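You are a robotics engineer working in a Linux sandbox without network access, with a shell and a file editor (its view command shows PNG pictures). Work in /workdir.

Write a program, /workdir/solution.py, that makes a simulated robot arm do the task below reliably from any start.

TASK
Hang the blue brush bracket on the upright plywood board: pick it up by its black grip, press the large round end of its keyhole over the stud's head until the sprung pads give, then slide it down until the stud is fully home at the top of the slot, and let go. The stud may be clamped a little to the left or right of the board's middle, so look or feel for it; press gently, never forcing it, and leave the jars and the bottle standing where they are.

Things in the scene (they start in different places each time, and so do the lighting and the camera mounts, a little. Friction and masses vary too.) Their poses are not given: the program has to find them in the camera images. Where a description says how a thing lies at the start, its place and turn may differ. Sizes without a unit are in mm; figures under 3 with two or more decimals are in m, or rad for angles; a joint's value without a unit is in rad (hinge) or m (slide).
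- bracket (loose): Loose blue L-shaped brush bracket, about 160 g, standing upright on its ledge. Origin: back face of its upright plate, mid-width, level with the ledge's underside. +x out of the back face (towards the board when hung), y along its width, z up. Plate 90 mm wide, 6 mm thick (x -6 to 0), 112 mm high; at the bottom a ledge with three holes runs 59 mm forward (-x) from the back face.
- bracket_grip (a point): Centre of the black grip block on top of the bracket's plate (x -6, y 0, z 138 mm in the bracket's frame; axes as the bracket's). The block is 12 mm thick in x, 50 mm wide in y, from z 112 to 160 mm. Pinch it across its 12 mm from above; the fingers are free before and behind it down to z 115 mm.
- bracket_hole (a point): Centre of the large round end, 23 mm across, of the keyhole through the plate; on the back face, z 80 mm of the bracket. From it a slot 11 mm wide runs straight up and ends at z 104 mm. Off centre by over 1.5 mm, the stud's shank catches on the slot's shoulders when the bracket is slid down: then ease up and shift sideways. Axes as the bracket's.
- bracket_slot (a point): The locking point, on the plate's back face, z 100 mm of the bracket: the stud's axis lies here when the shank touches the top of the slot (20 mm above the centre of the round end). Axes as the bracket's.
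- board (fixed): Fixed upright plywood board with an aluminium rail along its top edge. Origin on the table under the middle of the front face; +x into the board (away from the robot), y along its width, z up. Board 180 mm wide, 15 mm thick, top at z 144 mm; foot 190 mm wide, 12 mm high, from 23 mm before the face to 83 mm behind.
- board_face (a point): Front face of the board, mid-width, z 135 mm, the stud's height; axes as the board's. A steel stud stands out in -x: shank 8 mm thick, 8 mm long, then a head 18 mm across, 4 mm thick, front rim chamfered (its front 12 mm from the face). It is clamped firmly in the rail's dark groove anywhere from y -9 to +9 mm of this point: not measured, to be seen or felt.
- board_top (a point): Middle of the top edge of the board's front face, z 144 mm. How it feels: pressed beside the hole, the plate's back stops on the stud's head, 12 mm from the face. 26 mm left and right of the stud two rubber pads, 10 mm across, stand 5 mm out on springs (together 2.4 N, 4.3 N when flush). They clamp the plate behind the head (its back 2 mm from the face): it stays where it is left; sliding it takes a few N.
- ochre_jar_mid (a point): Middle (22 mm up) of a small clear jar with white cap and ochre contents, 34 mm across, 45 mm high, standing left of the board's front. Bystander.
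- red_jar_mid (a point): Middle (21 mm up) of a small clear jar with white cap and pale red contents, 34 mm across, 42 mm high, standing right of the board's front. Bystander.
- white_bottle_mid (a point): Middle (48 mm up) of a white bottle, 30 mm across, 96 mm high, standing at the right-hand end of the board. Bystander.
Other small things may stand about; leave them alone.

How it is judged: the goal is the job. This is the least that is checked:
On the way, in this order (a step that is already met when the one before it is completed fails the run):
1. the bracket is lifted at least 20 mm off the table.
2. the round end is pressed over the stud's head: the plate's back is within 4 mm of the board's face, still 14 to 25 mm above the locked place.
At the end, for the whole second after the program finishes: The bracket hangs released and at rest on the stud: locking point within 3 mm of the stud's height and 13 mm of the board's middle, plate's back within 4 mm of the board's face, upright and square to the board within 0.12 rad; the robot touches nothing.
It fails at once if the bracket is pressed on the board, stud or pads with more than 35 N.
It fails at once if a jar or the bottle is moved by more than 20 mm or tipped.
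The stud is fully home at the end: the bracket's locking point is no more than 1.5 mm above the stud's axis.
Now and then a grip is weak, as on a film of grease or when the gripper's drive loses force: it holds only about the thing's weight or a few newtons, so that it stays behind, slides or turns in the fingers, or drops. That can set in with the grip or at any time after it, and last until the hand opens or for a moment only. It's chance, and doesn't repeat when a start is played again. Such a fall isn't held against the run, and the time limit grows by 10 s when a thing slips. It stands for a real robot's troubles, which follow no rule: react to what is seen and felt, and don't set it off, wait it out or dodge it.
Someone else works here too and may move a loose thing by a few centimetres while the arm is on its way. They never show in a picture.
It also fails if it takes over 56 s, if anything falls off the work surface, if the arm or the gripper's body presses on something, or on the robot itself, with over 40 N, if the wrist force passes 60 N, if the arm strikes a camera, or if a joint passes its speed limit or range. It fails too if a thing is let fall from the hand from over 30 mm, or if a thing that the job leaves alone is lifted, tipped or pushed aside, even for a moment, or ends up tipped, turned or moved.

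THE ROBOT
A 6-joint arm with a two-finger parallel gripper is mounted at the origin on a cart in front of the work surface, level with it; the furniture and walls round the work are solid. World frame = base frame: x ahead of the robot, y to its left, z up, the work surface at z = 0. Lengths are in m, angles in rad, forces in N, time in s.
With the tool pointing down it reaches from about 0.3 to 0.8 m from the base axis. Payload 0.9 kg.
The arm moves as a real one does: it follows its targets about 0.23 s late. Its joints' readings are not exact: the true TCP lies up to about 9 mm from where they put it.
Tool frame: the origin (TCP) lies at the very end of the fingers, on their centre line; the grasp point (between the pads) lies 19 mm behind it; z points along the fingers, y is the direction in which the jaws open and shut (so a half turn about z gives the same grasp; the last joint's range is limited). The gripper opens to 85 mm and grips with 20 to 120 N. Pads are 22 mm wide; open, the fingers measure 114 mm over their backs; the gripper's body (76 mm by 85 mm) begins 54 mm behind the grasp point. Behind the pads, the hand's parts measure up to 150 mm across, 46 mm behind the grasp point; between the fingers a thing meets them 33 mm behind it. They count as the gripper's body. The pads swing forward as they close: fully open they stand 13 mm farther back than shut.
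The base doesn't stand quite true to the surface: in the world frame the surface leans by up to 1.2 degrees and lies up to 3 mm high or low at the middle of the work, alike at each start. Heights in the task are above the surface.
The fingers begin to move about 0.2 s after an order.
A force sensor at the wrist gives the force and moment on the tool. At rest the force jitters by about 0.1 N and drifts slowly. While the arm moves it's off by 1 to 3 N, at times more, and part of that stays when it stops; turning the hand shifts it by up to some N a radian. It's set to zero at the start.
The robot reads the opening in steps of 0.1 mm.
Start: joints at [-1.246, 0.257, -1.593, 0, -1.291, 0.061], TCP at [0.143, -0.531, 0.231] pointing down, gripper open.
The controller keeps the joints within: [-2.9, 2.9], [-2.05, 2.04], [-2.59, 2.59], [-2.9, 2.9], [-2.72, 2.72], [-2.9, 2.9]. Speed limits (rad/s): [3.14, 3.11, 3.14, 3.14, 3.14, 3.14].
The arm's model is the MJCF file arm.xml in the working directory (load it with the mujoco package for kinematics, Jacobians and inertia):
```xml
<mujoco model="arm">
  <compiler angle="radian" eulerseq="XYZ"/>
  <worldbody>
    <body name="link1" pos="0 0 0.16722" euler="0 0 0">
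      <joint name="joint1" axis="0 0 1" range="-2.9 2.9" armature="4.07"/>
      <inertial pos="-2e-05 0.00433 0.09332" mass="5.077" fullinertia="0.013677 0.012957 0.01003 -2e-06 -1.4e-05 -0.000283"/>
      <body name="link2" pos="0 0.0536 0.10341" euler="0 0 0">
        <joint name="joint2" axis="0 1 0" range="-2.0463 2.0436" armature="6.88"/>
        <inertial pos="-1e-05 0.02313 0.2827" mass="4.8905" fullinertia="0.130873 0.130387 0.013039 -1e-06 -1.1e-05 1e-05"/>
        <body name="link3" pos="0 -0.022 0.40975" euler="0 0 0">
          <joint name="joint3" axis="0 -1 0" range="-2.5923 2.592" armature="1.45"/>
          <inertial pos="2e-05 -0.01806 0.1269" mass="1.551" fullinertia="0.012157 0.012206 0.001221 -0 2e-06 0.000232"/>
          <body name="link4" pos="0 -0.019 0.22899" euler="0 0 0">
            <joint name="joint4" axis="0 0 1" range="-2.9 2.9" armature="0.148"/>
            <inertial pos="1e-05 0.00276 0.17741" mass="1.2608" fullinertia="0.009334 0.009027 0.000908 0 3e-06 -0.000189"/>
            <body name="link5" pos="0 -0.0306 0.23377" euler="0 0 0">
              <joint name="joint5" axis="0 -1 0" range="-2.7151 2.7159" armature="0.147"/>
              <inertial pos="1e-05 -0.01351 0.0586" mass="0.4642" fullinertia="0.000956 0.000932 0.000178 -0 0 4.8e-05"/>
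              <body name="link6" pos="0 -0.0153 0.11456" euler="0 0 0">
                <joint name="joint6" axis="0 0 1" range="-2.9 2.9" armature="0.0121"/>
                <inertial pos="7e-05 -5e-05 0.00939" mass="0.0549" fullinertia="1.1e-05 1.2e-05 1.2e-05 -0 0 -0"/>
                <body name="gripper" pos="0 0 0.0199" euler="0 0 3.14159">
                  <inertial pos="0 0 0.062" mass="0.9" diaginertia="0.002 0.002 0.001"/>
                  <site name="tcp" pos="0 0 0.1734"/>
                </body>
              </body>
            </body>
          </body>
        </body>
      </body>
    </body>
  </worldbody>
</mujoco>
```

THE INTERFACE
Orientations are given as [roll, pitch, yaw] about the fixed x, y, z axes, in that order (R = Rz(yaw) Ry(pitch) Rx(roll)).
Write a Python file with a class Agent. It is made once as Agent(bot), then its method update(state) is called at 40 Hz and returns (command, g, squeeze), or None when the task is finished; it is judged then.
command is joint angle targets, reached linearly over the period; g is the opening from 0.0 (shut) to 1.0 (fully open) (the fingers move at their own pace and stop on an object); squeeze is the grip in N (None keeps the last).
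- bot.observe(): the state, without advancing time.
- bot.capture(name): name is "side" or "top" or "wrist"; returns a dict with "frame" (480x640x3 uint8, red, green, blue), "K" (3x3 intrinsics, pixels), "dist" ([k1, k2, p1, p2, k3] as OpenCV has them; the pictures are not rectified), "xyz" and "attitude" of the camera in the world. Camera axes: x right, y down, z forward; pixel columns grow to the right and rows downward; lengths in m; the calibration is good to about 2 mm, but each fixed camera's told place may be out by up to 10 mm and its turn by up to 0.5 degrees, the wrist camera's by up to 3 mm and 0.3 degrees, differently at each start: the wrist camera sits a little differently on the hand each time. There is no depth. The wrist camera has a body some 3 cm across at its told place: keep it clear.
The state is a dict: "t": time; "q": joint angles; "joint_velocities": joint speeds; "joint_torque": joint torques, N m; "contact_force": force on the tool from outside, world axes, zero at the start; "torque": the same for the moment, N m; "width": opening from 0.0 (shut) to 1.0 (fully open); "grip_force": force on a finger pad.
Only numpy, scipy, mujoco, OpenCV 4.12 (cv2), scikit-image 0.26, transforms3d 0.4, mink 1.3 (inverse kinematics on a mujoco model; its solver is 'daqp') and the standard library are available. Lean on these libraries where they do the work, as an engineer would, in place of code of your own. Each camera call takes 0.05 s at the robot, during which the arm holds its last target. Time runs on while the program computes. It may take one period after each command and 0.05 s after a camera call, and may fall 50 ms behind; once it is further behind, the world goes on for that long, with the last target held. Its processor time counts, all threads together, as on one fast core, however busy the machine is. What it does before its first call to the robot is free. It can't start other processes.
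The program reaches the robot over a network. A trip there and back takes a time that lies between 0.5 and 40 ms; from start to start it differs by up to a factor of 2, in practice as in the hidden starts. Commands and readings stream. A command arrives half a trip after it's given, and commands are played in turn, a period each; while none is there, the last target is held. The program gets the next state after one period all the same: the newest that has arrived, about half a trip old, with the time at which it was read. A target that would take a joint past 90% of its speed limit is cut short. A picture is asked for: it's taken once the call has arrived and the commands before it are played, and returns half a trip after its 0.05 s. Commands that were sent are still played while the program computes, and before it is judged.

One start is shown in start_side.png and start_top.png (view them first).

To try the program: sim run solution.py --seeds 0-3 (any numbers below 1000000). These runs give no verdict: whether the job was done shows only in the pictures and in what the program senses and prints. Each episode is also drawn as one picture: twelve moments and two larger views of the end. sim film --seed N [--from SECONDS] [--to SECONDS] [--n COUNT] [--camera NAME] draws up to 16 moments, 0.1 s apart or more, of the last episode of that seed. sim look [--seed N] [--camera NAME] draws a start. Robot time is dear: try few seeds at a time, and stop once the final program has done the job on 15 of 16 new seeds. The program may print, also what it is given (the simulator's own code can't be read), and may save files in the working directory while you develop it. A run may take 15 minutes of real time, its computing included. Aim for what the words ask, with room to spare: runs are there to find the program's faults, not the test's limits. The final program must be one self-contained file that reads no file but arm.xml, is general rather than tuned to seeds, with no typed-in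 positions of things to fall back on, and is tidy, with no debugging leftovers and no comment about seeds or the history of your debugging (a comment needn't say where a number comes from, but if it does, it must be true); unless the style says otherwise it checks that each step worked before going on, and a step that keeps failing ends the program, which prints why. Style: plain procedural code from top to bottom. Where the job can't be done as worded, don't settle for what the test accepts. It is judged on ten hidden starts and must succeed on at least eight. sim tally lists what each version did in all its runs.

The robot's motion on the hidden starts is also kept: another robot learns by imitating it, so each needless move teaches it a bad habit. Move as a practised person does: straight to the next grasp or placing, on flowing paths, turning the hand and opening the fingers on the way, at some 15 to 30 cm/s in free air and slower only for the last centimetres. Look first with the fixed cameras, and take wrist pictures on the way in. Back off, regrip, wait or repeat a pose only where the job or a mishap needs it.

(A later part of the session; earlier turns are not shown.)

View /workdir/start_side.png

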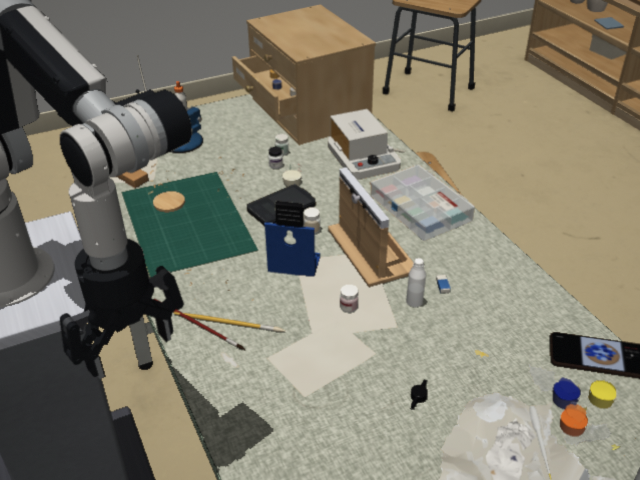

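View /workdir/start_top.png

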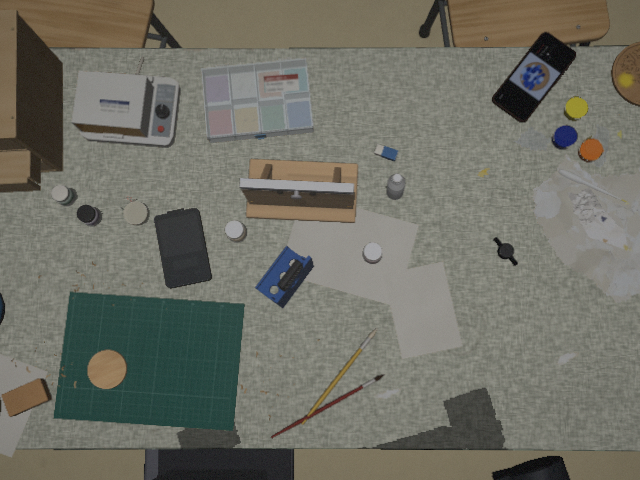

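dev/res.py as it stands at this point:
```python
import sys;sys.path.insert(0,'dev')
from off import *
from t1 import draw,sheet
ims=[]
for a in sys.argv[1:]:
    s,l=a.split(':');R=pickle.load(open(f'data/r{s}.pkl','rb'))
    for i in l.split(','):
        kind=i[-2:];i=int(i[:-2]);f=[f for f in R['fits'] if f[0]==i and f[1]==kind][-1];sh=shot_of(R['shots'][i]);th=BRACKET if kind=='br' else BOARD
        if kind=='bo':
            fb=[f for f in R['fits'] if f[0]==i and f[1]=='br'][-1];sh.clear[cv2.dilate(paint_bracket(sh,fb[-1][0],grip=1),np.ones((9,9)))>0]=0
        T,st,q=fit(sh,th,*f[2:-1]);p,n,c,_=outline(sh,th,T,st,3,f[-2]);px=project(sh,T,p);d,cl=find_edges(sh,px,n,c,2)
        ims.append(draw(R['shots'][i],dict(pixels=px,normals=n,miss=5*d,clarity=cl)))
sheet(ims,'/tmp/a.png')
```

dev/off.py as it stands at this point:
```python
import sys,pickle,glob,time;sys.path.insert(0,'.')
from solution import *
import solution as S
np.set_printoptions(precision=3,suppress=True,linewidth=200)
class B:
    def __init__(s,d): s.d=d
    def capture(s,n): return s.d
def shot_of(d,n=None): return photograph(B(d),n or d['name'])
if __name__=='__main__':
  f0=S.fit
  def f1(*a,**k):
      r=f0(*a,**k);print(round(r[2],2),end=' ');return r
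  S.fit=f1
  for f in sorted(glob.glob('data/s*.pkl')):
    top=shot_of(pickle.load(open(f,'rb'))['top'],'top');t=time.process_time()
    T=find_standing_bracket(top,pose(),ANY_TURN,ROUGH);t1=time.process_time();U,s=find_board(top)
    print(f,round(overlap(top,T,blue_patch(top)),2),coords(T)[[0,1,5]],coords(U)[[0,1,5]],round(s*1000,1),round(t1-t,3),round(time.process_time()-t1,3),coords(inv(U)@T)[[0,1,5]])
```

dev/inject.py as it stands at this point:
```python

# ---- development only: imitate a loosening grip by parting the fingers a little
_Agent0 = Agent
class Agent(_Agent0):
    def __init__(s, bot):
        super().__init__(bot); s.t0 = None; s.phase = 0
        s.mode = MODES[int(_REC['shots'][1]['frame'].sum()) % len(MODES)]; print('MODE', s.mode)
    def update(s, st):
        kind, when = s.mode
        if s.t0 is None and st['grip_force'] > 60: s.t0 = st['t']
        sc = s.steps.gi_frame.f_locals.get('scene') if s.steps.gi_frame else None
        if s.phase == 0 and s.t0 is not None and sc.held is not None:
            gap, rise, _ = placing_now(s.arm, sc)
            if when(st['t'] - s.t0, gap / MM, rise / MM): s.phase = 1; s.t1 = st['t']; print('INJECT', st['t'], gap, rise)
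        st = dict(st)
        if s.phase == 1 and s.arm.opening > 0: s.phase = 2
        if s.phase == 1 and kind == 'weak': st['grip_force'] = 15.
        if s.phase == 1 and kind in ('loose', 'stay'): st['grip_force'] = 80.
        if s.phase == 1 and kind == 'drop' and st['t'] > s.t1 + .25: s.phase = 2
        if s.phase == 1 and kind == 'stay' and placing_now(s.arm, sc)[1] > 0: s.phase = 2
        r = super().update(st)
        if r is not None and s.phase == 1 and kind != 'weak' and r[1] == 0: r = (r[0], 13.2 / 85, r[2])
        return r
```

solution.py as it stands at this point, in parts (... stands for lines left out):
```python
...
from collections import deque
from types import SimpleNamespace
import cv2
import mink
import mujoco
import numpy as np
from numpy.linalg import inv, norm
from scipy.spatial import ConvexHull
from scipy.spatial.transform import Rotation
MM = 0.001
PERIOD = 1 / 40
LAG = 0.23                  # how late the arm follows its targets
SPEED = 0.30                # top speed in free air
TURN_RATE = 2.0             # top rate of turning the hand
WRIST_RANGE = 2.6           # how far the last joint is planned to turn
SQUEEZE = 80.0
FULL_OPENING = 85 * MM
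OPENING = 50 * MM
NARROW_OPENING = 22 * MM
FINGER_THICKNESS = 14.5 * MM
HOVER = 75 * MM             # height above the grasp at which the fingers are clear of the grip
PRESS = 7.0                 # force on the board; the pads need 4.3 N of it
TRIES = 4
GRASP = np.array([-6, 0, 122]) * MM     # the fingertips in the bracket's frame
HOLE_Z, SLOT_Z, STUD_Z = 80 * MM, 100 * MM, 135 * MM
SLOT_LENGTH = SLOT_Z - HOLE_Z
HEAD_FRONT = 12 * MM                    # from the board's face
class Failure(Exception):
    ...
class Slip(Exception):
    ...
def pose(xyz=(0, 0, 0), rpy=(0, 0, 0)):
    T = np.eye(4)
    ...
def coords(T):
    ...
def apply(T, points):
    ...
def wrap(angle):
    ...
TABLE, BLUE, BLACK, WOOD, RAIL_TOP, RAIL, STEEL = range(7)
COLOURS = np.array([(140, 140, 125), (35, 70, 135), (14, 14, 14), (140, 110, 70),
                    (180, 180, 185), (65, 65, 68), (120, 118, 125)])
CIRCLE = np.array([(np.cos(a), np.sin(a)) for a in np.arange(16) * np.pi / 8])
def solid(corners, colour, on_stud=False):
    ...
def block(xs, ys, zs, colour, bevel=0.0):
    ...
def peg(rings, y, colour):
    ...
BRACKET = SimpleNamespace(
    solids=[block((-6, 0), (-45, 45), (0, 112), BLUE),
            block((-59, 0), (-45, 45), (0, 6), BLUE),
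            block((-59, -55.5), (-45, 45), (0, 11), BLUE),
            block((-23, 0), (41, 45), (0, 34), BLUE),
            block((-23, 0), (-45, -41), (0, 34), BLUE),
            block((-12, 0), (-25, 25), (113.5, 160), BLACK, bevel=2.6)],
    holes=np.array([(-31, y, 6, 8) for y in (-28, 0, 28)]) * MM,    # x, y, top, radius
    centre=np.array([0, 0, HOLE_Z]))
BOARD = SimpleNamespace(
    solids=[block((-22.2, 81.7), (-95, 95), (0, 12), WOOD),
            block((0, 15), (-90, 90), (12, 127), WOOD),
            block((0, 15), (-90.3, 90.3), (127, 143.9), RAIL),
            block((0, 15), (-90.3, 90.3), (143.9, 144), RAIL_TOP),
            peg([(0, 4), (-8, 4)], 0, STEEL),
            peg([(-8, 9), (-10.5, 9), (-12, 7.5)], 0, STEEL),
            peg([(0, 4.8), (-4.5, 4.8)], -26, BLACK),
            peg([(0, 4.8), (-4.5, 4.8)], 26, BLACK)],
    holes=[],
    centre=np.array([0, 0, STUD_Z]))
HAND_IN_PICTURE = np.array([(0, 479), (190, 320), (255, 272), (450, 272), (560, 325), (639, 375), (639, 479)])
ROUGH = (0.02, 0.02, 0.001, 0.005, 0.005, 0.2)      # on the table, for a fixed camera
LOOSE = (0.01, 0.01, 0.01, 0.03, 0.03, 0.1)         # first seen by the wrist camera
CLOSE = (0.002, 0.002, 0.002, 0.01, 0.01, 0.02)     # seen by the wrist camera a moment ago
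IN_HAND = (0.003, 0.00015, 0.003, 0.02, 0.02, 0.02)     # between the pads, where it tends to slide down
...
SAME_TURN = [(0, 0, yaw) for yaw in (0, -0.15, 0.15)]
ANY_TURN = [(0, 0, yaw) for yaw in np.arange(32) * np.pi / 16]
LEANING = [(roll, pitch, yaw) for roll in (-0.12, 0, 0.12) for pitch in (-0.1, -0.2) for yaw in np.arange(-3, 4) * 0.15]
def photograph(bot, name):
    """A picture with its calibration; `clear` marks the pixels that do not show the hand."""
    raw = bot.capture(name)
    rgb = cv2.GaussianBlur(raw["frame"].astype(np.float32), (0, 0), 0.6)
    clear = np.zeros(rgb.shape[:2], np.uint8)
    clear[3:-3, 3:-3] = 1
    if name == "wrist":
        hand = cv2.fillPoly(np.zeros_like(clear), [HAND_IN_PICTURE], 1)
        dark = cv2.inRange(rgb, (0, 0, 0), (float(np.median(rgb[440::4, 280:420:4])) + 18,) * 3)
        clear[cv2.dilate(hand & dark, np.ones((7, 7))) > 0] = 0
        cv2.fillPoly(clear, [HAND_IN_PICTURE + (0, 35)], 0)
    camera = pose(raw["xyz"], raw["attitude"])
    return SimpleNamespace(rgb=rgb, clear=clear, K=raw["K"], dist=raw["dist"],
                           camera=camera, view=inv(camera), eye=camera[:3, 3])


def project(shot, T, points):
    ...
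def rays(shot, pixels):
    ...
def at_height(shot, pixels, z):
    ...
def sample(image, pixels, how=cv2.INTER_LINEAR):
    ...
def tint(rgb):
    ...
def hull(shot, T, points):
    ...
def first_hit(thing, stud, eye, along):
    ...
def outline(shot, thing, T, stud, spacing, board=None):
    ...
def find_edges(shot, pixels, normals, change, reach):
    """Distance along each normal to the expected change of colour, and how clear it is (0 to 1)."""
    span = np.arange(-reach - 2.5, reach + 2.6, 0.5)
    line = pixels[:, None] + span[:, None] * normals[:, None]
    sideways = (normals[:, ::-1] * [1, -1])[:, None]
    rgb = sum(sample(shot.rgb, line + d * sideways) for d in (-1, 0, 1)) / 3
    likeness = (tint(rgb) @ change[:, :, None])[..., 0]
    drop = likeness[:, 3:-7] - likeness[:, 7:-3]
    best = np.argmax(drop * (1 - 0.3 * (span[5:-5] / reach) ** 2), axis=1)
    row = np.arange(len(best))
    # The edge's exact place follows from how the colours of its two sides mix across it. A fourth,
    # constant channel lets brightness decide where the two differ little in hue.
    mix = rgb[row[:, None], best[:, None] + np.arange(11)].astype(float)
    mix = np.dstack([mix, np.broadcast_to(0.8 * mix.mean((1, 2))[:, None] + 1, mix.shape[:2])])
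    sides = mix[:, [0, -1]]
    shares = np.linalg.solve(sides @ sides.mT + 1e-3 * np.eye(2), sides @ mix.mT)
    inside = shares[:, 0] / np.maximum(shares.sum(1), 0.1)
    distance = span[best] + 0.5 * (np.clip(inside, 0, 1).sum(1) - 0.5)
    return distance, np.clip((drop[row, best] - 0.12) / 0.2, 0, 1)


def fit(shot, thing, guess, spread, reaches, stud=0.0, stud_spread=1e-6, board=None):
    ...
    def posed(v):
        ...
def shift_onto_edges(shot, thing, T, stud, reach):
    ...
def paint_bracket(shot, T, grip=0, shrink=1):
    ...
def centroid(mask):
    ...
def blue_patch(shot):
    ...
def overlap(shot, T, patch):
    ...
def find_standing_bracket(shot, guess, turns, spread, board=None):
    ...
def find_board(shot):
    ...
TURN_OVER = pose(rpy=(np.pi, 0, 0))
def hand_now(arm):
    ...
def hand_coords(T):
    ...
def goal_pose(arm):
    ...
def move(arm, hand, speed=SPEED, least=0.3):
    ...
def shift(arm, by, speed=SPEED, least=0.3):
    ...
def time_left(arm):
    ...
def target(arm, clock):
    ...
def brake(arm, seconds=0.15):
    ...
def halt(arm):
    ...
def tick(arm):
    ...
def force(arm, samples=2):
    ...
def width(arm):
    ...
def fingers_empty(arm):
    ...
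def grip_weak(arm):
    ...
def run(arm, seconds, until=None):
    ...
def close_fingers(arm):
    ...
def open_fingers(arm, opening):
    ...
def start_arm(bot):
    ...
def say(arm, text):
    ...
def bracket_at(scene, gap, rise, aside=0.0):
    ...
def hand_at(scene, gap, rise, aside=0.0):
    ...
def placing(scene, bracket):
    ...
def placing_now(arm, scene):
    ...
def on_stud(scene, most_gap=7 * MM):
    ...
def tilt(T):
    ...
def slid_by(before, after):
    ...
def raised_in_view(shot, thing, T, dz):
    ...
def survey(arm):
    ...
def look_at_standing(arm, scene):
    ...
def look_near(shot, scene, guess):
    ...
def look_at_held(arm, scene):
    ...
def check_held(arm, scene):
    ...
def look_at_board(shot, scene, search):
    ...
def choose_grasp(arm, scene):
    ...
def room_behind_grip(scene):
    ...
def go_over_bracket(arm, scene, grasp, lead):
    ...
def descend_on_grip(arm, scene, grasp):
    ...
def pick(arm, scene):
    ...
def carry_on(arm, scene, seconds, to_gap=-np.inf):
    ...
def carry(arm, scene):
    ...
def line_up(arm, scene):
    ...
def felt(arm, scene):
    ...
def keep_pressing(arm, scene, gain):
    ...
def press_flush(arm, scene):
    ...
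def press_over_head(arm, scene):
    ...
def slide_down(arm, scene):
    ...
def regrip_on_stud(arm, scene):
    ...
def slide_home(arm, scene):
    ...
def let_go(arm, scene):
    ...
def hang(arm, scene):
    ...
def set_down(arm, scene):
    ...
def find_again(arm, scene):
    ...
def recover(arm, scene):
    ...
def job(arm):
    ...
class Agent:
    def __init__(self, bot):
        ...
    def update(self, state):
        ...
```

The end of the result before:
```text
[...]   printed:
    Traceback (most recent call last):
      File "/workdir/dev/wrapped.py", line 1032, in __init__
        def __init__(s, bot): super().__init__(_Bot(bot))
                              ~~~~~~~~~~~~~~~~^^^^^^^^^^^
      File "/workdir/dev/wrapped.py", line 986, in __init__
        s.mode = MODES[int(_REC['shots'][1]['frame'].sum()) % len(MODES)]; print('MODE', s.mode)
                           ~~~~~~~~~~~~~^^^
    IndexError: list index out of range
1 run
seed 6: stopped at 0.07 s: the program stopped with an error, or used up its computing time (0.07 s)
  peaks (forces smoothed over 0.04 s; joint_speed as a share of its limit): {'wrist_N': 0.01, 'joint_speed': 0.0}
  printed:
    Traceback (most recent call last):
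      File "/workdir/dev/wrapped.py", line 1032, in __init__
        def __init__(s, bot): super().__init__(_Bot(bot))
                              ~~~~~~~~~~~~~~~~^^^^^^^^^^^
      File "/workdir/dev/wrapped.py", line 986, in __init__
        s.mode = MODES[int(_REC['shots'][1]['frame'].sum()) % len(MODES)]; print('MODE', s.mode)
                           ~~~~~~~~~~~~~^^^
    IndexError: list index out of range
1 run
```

```bash
cd /workdir; wc -l solution.py; grep -n "^def " solution.py | awk '{print $2}' | cut -d'(' -f1 | sort | uniq -d; sed -i "s/_REC\['shots'\]\[1\]/_REC['shots'][0]/" dev/inject.py; python dev/res.py 9:2br,5br,8br,9br,14br,18br
```

View /tmp/a.png

```text
978 solution.py
```

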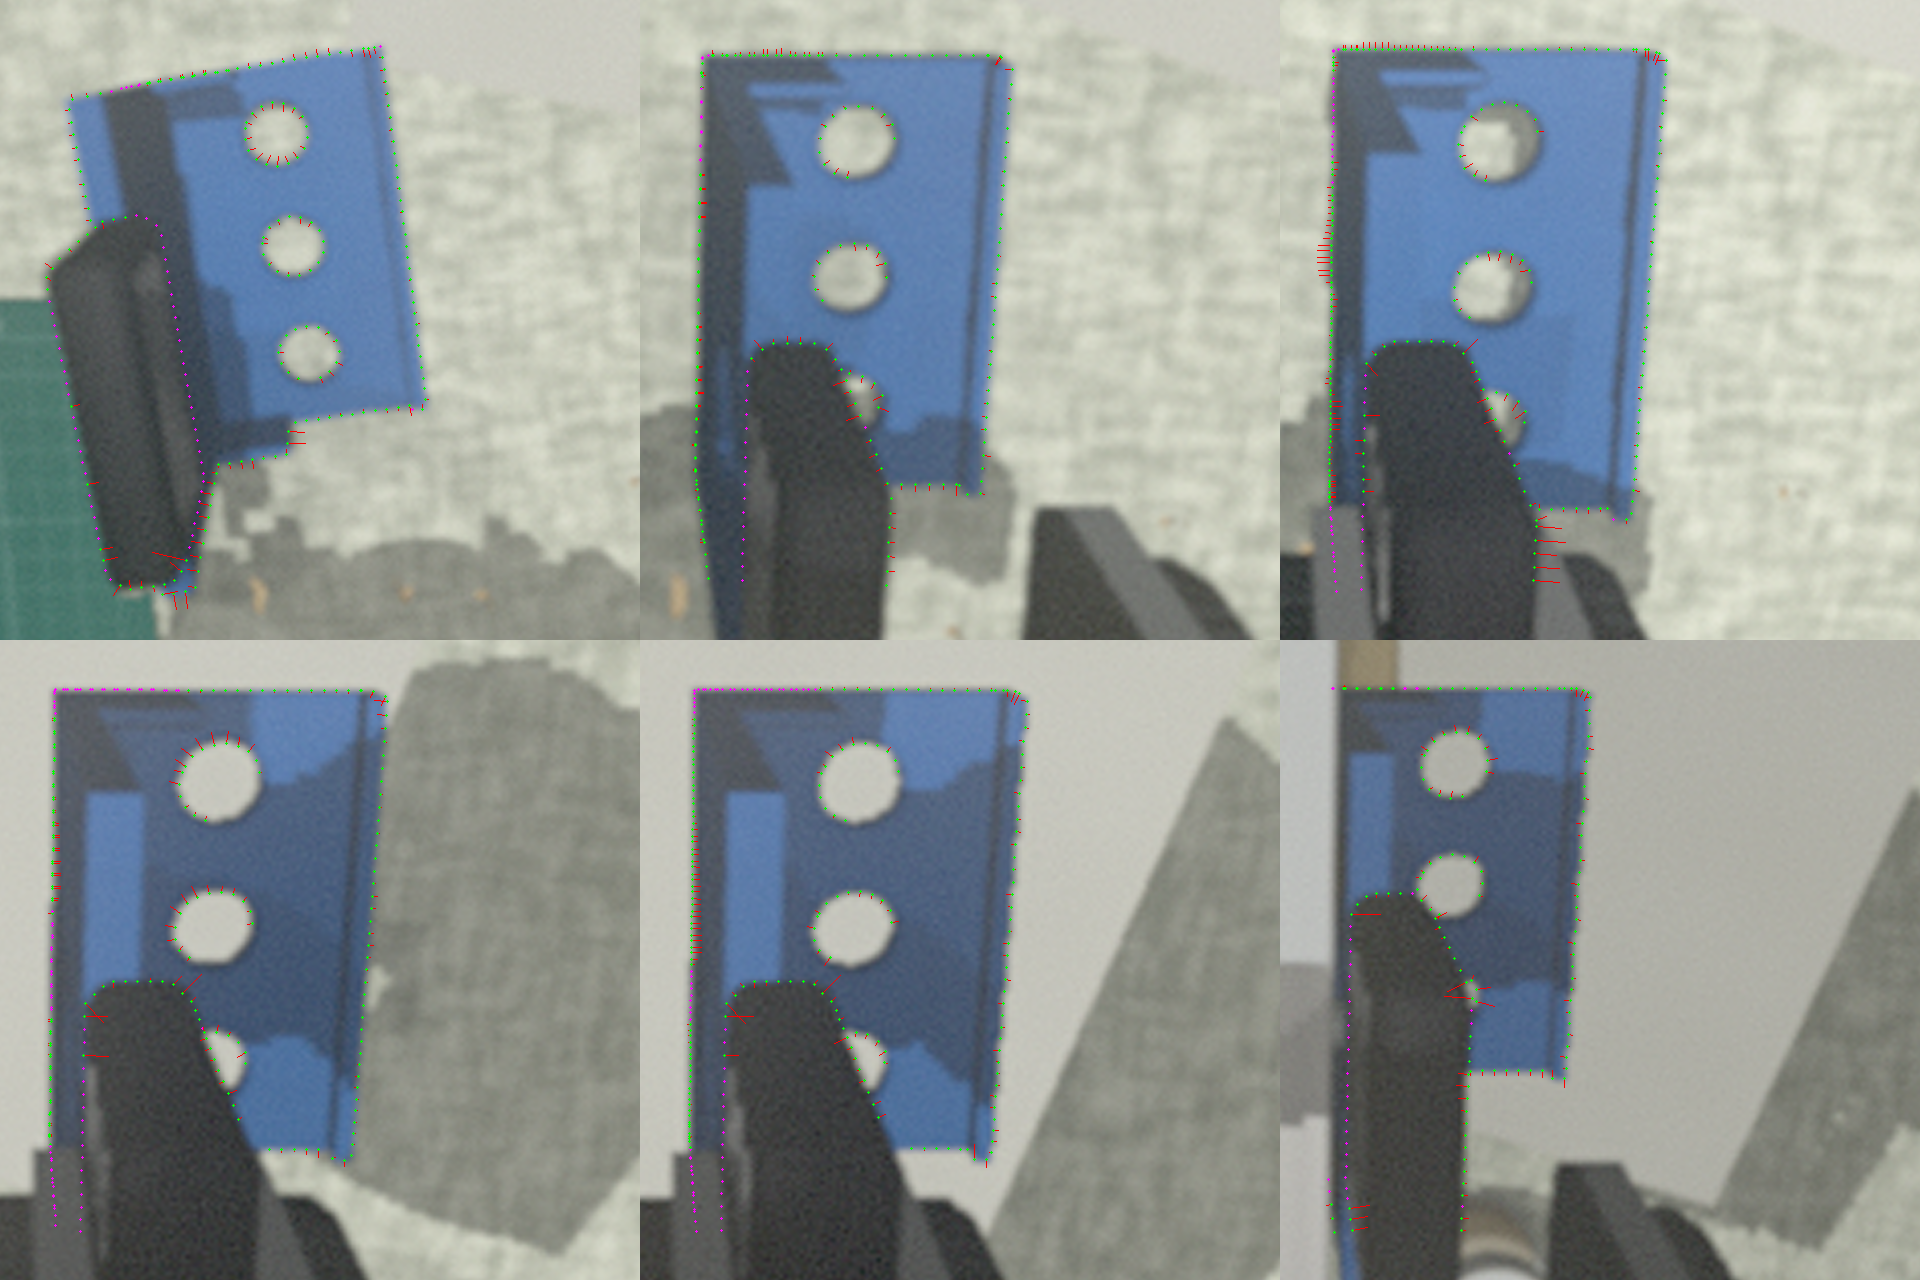

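```bash
cd /workdir; python - <<'E'
s=open('solution.py').read()
s=s.replace('''    clear = np.zeros(rgb.shape[:2], np.uint8)
''','''    rgb = np.maximum(rgb - np.float32(np.percentile(rgb[::8, ::8], 2) - 10), 0)     # take off the veil of glare
    clear = np.zeros(rgb.shape[:2], np.uint8)
''')
s=s.replace("np.clip((drop[row, best] - 0.12) / 0.2, 0, 1)","np.clip((drop[row, best] - 0.04) / 0.15, 0, 1)")
open('solution.py','w').write(s)
E
cat > dev/refit.py <<'E'
import sys;sys.path.insert(0,'dev')
from off import *
rng=np.random.default_rng(0)
for f in sorted(glob.glob('data/r*.pkl')):
    if 'r0.' in f: continue
    R=pickle.load(open(f,'rb'));o={'br':[],'bo':[],'wbr':[],'wbo':[]};ov=[];dd=[];tt=[]
    for F in R['fits']:
        if F[-1][2]<.6: continue
        t=time.process_time();sh=shot_of(R['shots'][F[0]]);th=BRACKET if F[1]=='br' else BOARD
        if F[1]=='bo' and F[0]>1:
            fb=[x for x in R['fits'] if x[0]==F[0] and x[1]=='br'][-1];sh.clear[cv2.dilate(paint_bracket(sh,fb[-1][0],grip=1),np.ones((9,9)))>0]=0
        T,s,q=fit(sh,th,*F[2:-1]);o[F[1]].append(q);tt.append(time.process_time()-t)
        dd.append(norm(apply(T,th.centre+[0,s,0])-apply(F[-1][0],th.centre+[0,F[-1][1],0]))*1000)
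        if F[1]=='br': ov.append(overlap(sh,T,blue_patch(sh)))
        W=T@(pose((-.059,0,0),(0,0,np.pi)) if F[1]=='br' and rng.random()<.5 else pose((.02*rng.choice([-1,1]),.02,0),(0,0,.1)))
        o['w'+F[1]].append(fit(sh,th,W,*F[3:-1])[2])
    print(f,'min br %.2f bo %.2f | wrong max br %.2f bo %.2f | overlap %.2f  dmax %.1f tmax %.0f'%(min(o['br']),min(o['bo']),max(o['wbr']),max(o['wbo']),min(ov),max(dd),max(tt)*1000),np.sort(o['wbo'])[::-1].round(2),np.sort(o['wbr'])[::-1][:4].round(2))
E
OMP_NUM_THREADS=1 python dev/refit.py; OMP_NUM_THREADS=1 python dev/off.py
```

```text
data/r1.pkl min br 0.94 bo 0.91 | wrong max br 0.45 bo 0.16 | overlap 0.72  dmax 0.7 tmax 13 [0.16 0.07 0.05] [0.45 0.37 0.32 0.19]
data/r10.pkl min br 0.96 bo 0.88 | wrong max br 0.49 bo 0.29 | overlap 0.70  dmax 0.1 tmax 13 [0.29 0.08 0.07] [0.49 0.41 0.39 0.26]
data/r2.pkl min br 0.95 bo 0.93 | wrong max br 0.49 bo 0.18 | overlap 0.70  dmax 0.5 tmax 13 [0.18 0.13 0.09 0.07] [0.49 0.49 0.48 0.45]
data/r3.pkl min br 0.92 bo 0.90 | wrong max br 0.52 bo 0.14 | overlap 0.73  dmax 0.1 tmax 13 [0.14 0.12 0.07 0.04] [0.52 0.52 0.51 0.51]
data/r4.pkl min br 0.89 bo 0.94 | wrong max br 0.48 bo 0.16 | overlap 0.66  dmax 0.1 tmax 14 [0.16 0.13 0.07 0.07] [0.48 0.48 0.46 0.41]
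data/r5.pkl min br 0.90 bo 0.93 | wrong max br 0.47 bo 0.18 | overlap 0.72  dmax 1.5 tmax 13 [0.18 0.09 0.06 0.05] [0.47 0.26 0.19 0.19]
data/r6.pkl min br 0.93 bo 0.93 | wrong max br 0.53 bo 0.20 | overlap 0.68  dmax 0.3 tmax 14 [0.2  0.12 0.1  0.07] [0.53 0.52 0.38 0.22]
data/r7.pkl min br 0.92 bo 0.96 | wrong max br 0.72 bo 0.16 | overlap 0.72  dmax 0.4 tmax 13 [0.16 0.12 0.11] [0.72 0.61 0.5  0.46]
data/r8.pkl min br 0.96 bo 0.91 | wrong max br 0.69 bo 0.22 | overlap 0.71  dmax 0.2 tmax 14 [0.22 0.17 0.1  0.09] [0.69 0.5  0.49 0.46]
data/r9.pkl min br 0.86 bo 0.91 | wrong max br 0.52 bo 0.15 | overlap 0.62  dmax 1.8 tmax 13 [0.15 0.12 0.1  0.07 0.05] [0.52 0.48 0.48 0.47]
1.0 0.99 data/s00.pkl 0.82 [ 0.524 -0.165  1.228] [ 0.615 -0.236 -0.301] 6.1 0.028 0.017 [-0.108  0.041  1.529]
1.0 0.95 data/s01.pkl 0.74 [ 0.425 -0.25  -1.35 ] [ 0.587 -0.217  0.128] -3.1 0.027 0.015 [-0.165 -0.012 -1.478]
1.0 0.97 data/s02.pkl 0.78 [ 0.497 -0.316 -1.159] [ 0.605 -0.33  -0.26 ] 1.8 0.026 0.015 [-0.108 -0.014 -0.899]
0.99 0.97 data/s03.pkl 0.81 [ 0.427 -0.241  1.413] [ 0.574 -0.386 -0.033] -5.9 0.026 0.015 [-0.151  0.14   1.446]
0.98 0.97 data/s04.pkl 0.8 [ 0.451 -0.201  0.169] [ 0.544 -0.276 -0.27 ] 2.5 0.027 0.014 [-0.109  0.048  0.44 ]
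1.0 0.96 data/s05.pkl 0.78 [ 0.46  -0.235 -0.699] [ 0.58  -0.243 -0.175] -7.4 0.026 0.015 [-0.12  -0.014 -0.525]
0.93 0.95 data/s06.pkl 0.76 [ 0.473 -0.286  0.838] [ 0.57  -0.331 -0.126] 9.5 0.026 0.015 [-0.102  0.033  0.965]
1.0 0.97 data/s07.pkl 0.81 [ 0.473 -0.412 -1.117] [ 0.603 -0.33  -0.194] -3.1 0.027 0.016 [-0.112 -0.105 -0.924]
0.99 0.98 data/s08.pkl 0.72 [ 0.4   -0.298 -2.717] [ 0.553 -0.323  0.053] 6.8 0.027 0.016 [-0.151  0.033 -2.77 ]
0.96 0.95 data/s09.pkl 0.82 [ 0.468 -0.143  1.624] [ 0.634 -0.288  0.046] 4.1 0.027 0.015 [-0.159  0.152  1.578]
1.0 1.0 data/s10.pkl 0.69 [ 0.427 -0.277 -1.839] [ 0.588 -0.379 -0.236] -0.2 0.026 0.015 [-0.181  0.061 -1.604]
1.0 0.95 data/s11.pkl 0.72 [ 0.374 -0.251 -3.079] [ 0.544 -0.329 -0.192] 5.9 0.027 0.015 [-0.181  0.045 -2.887]
```

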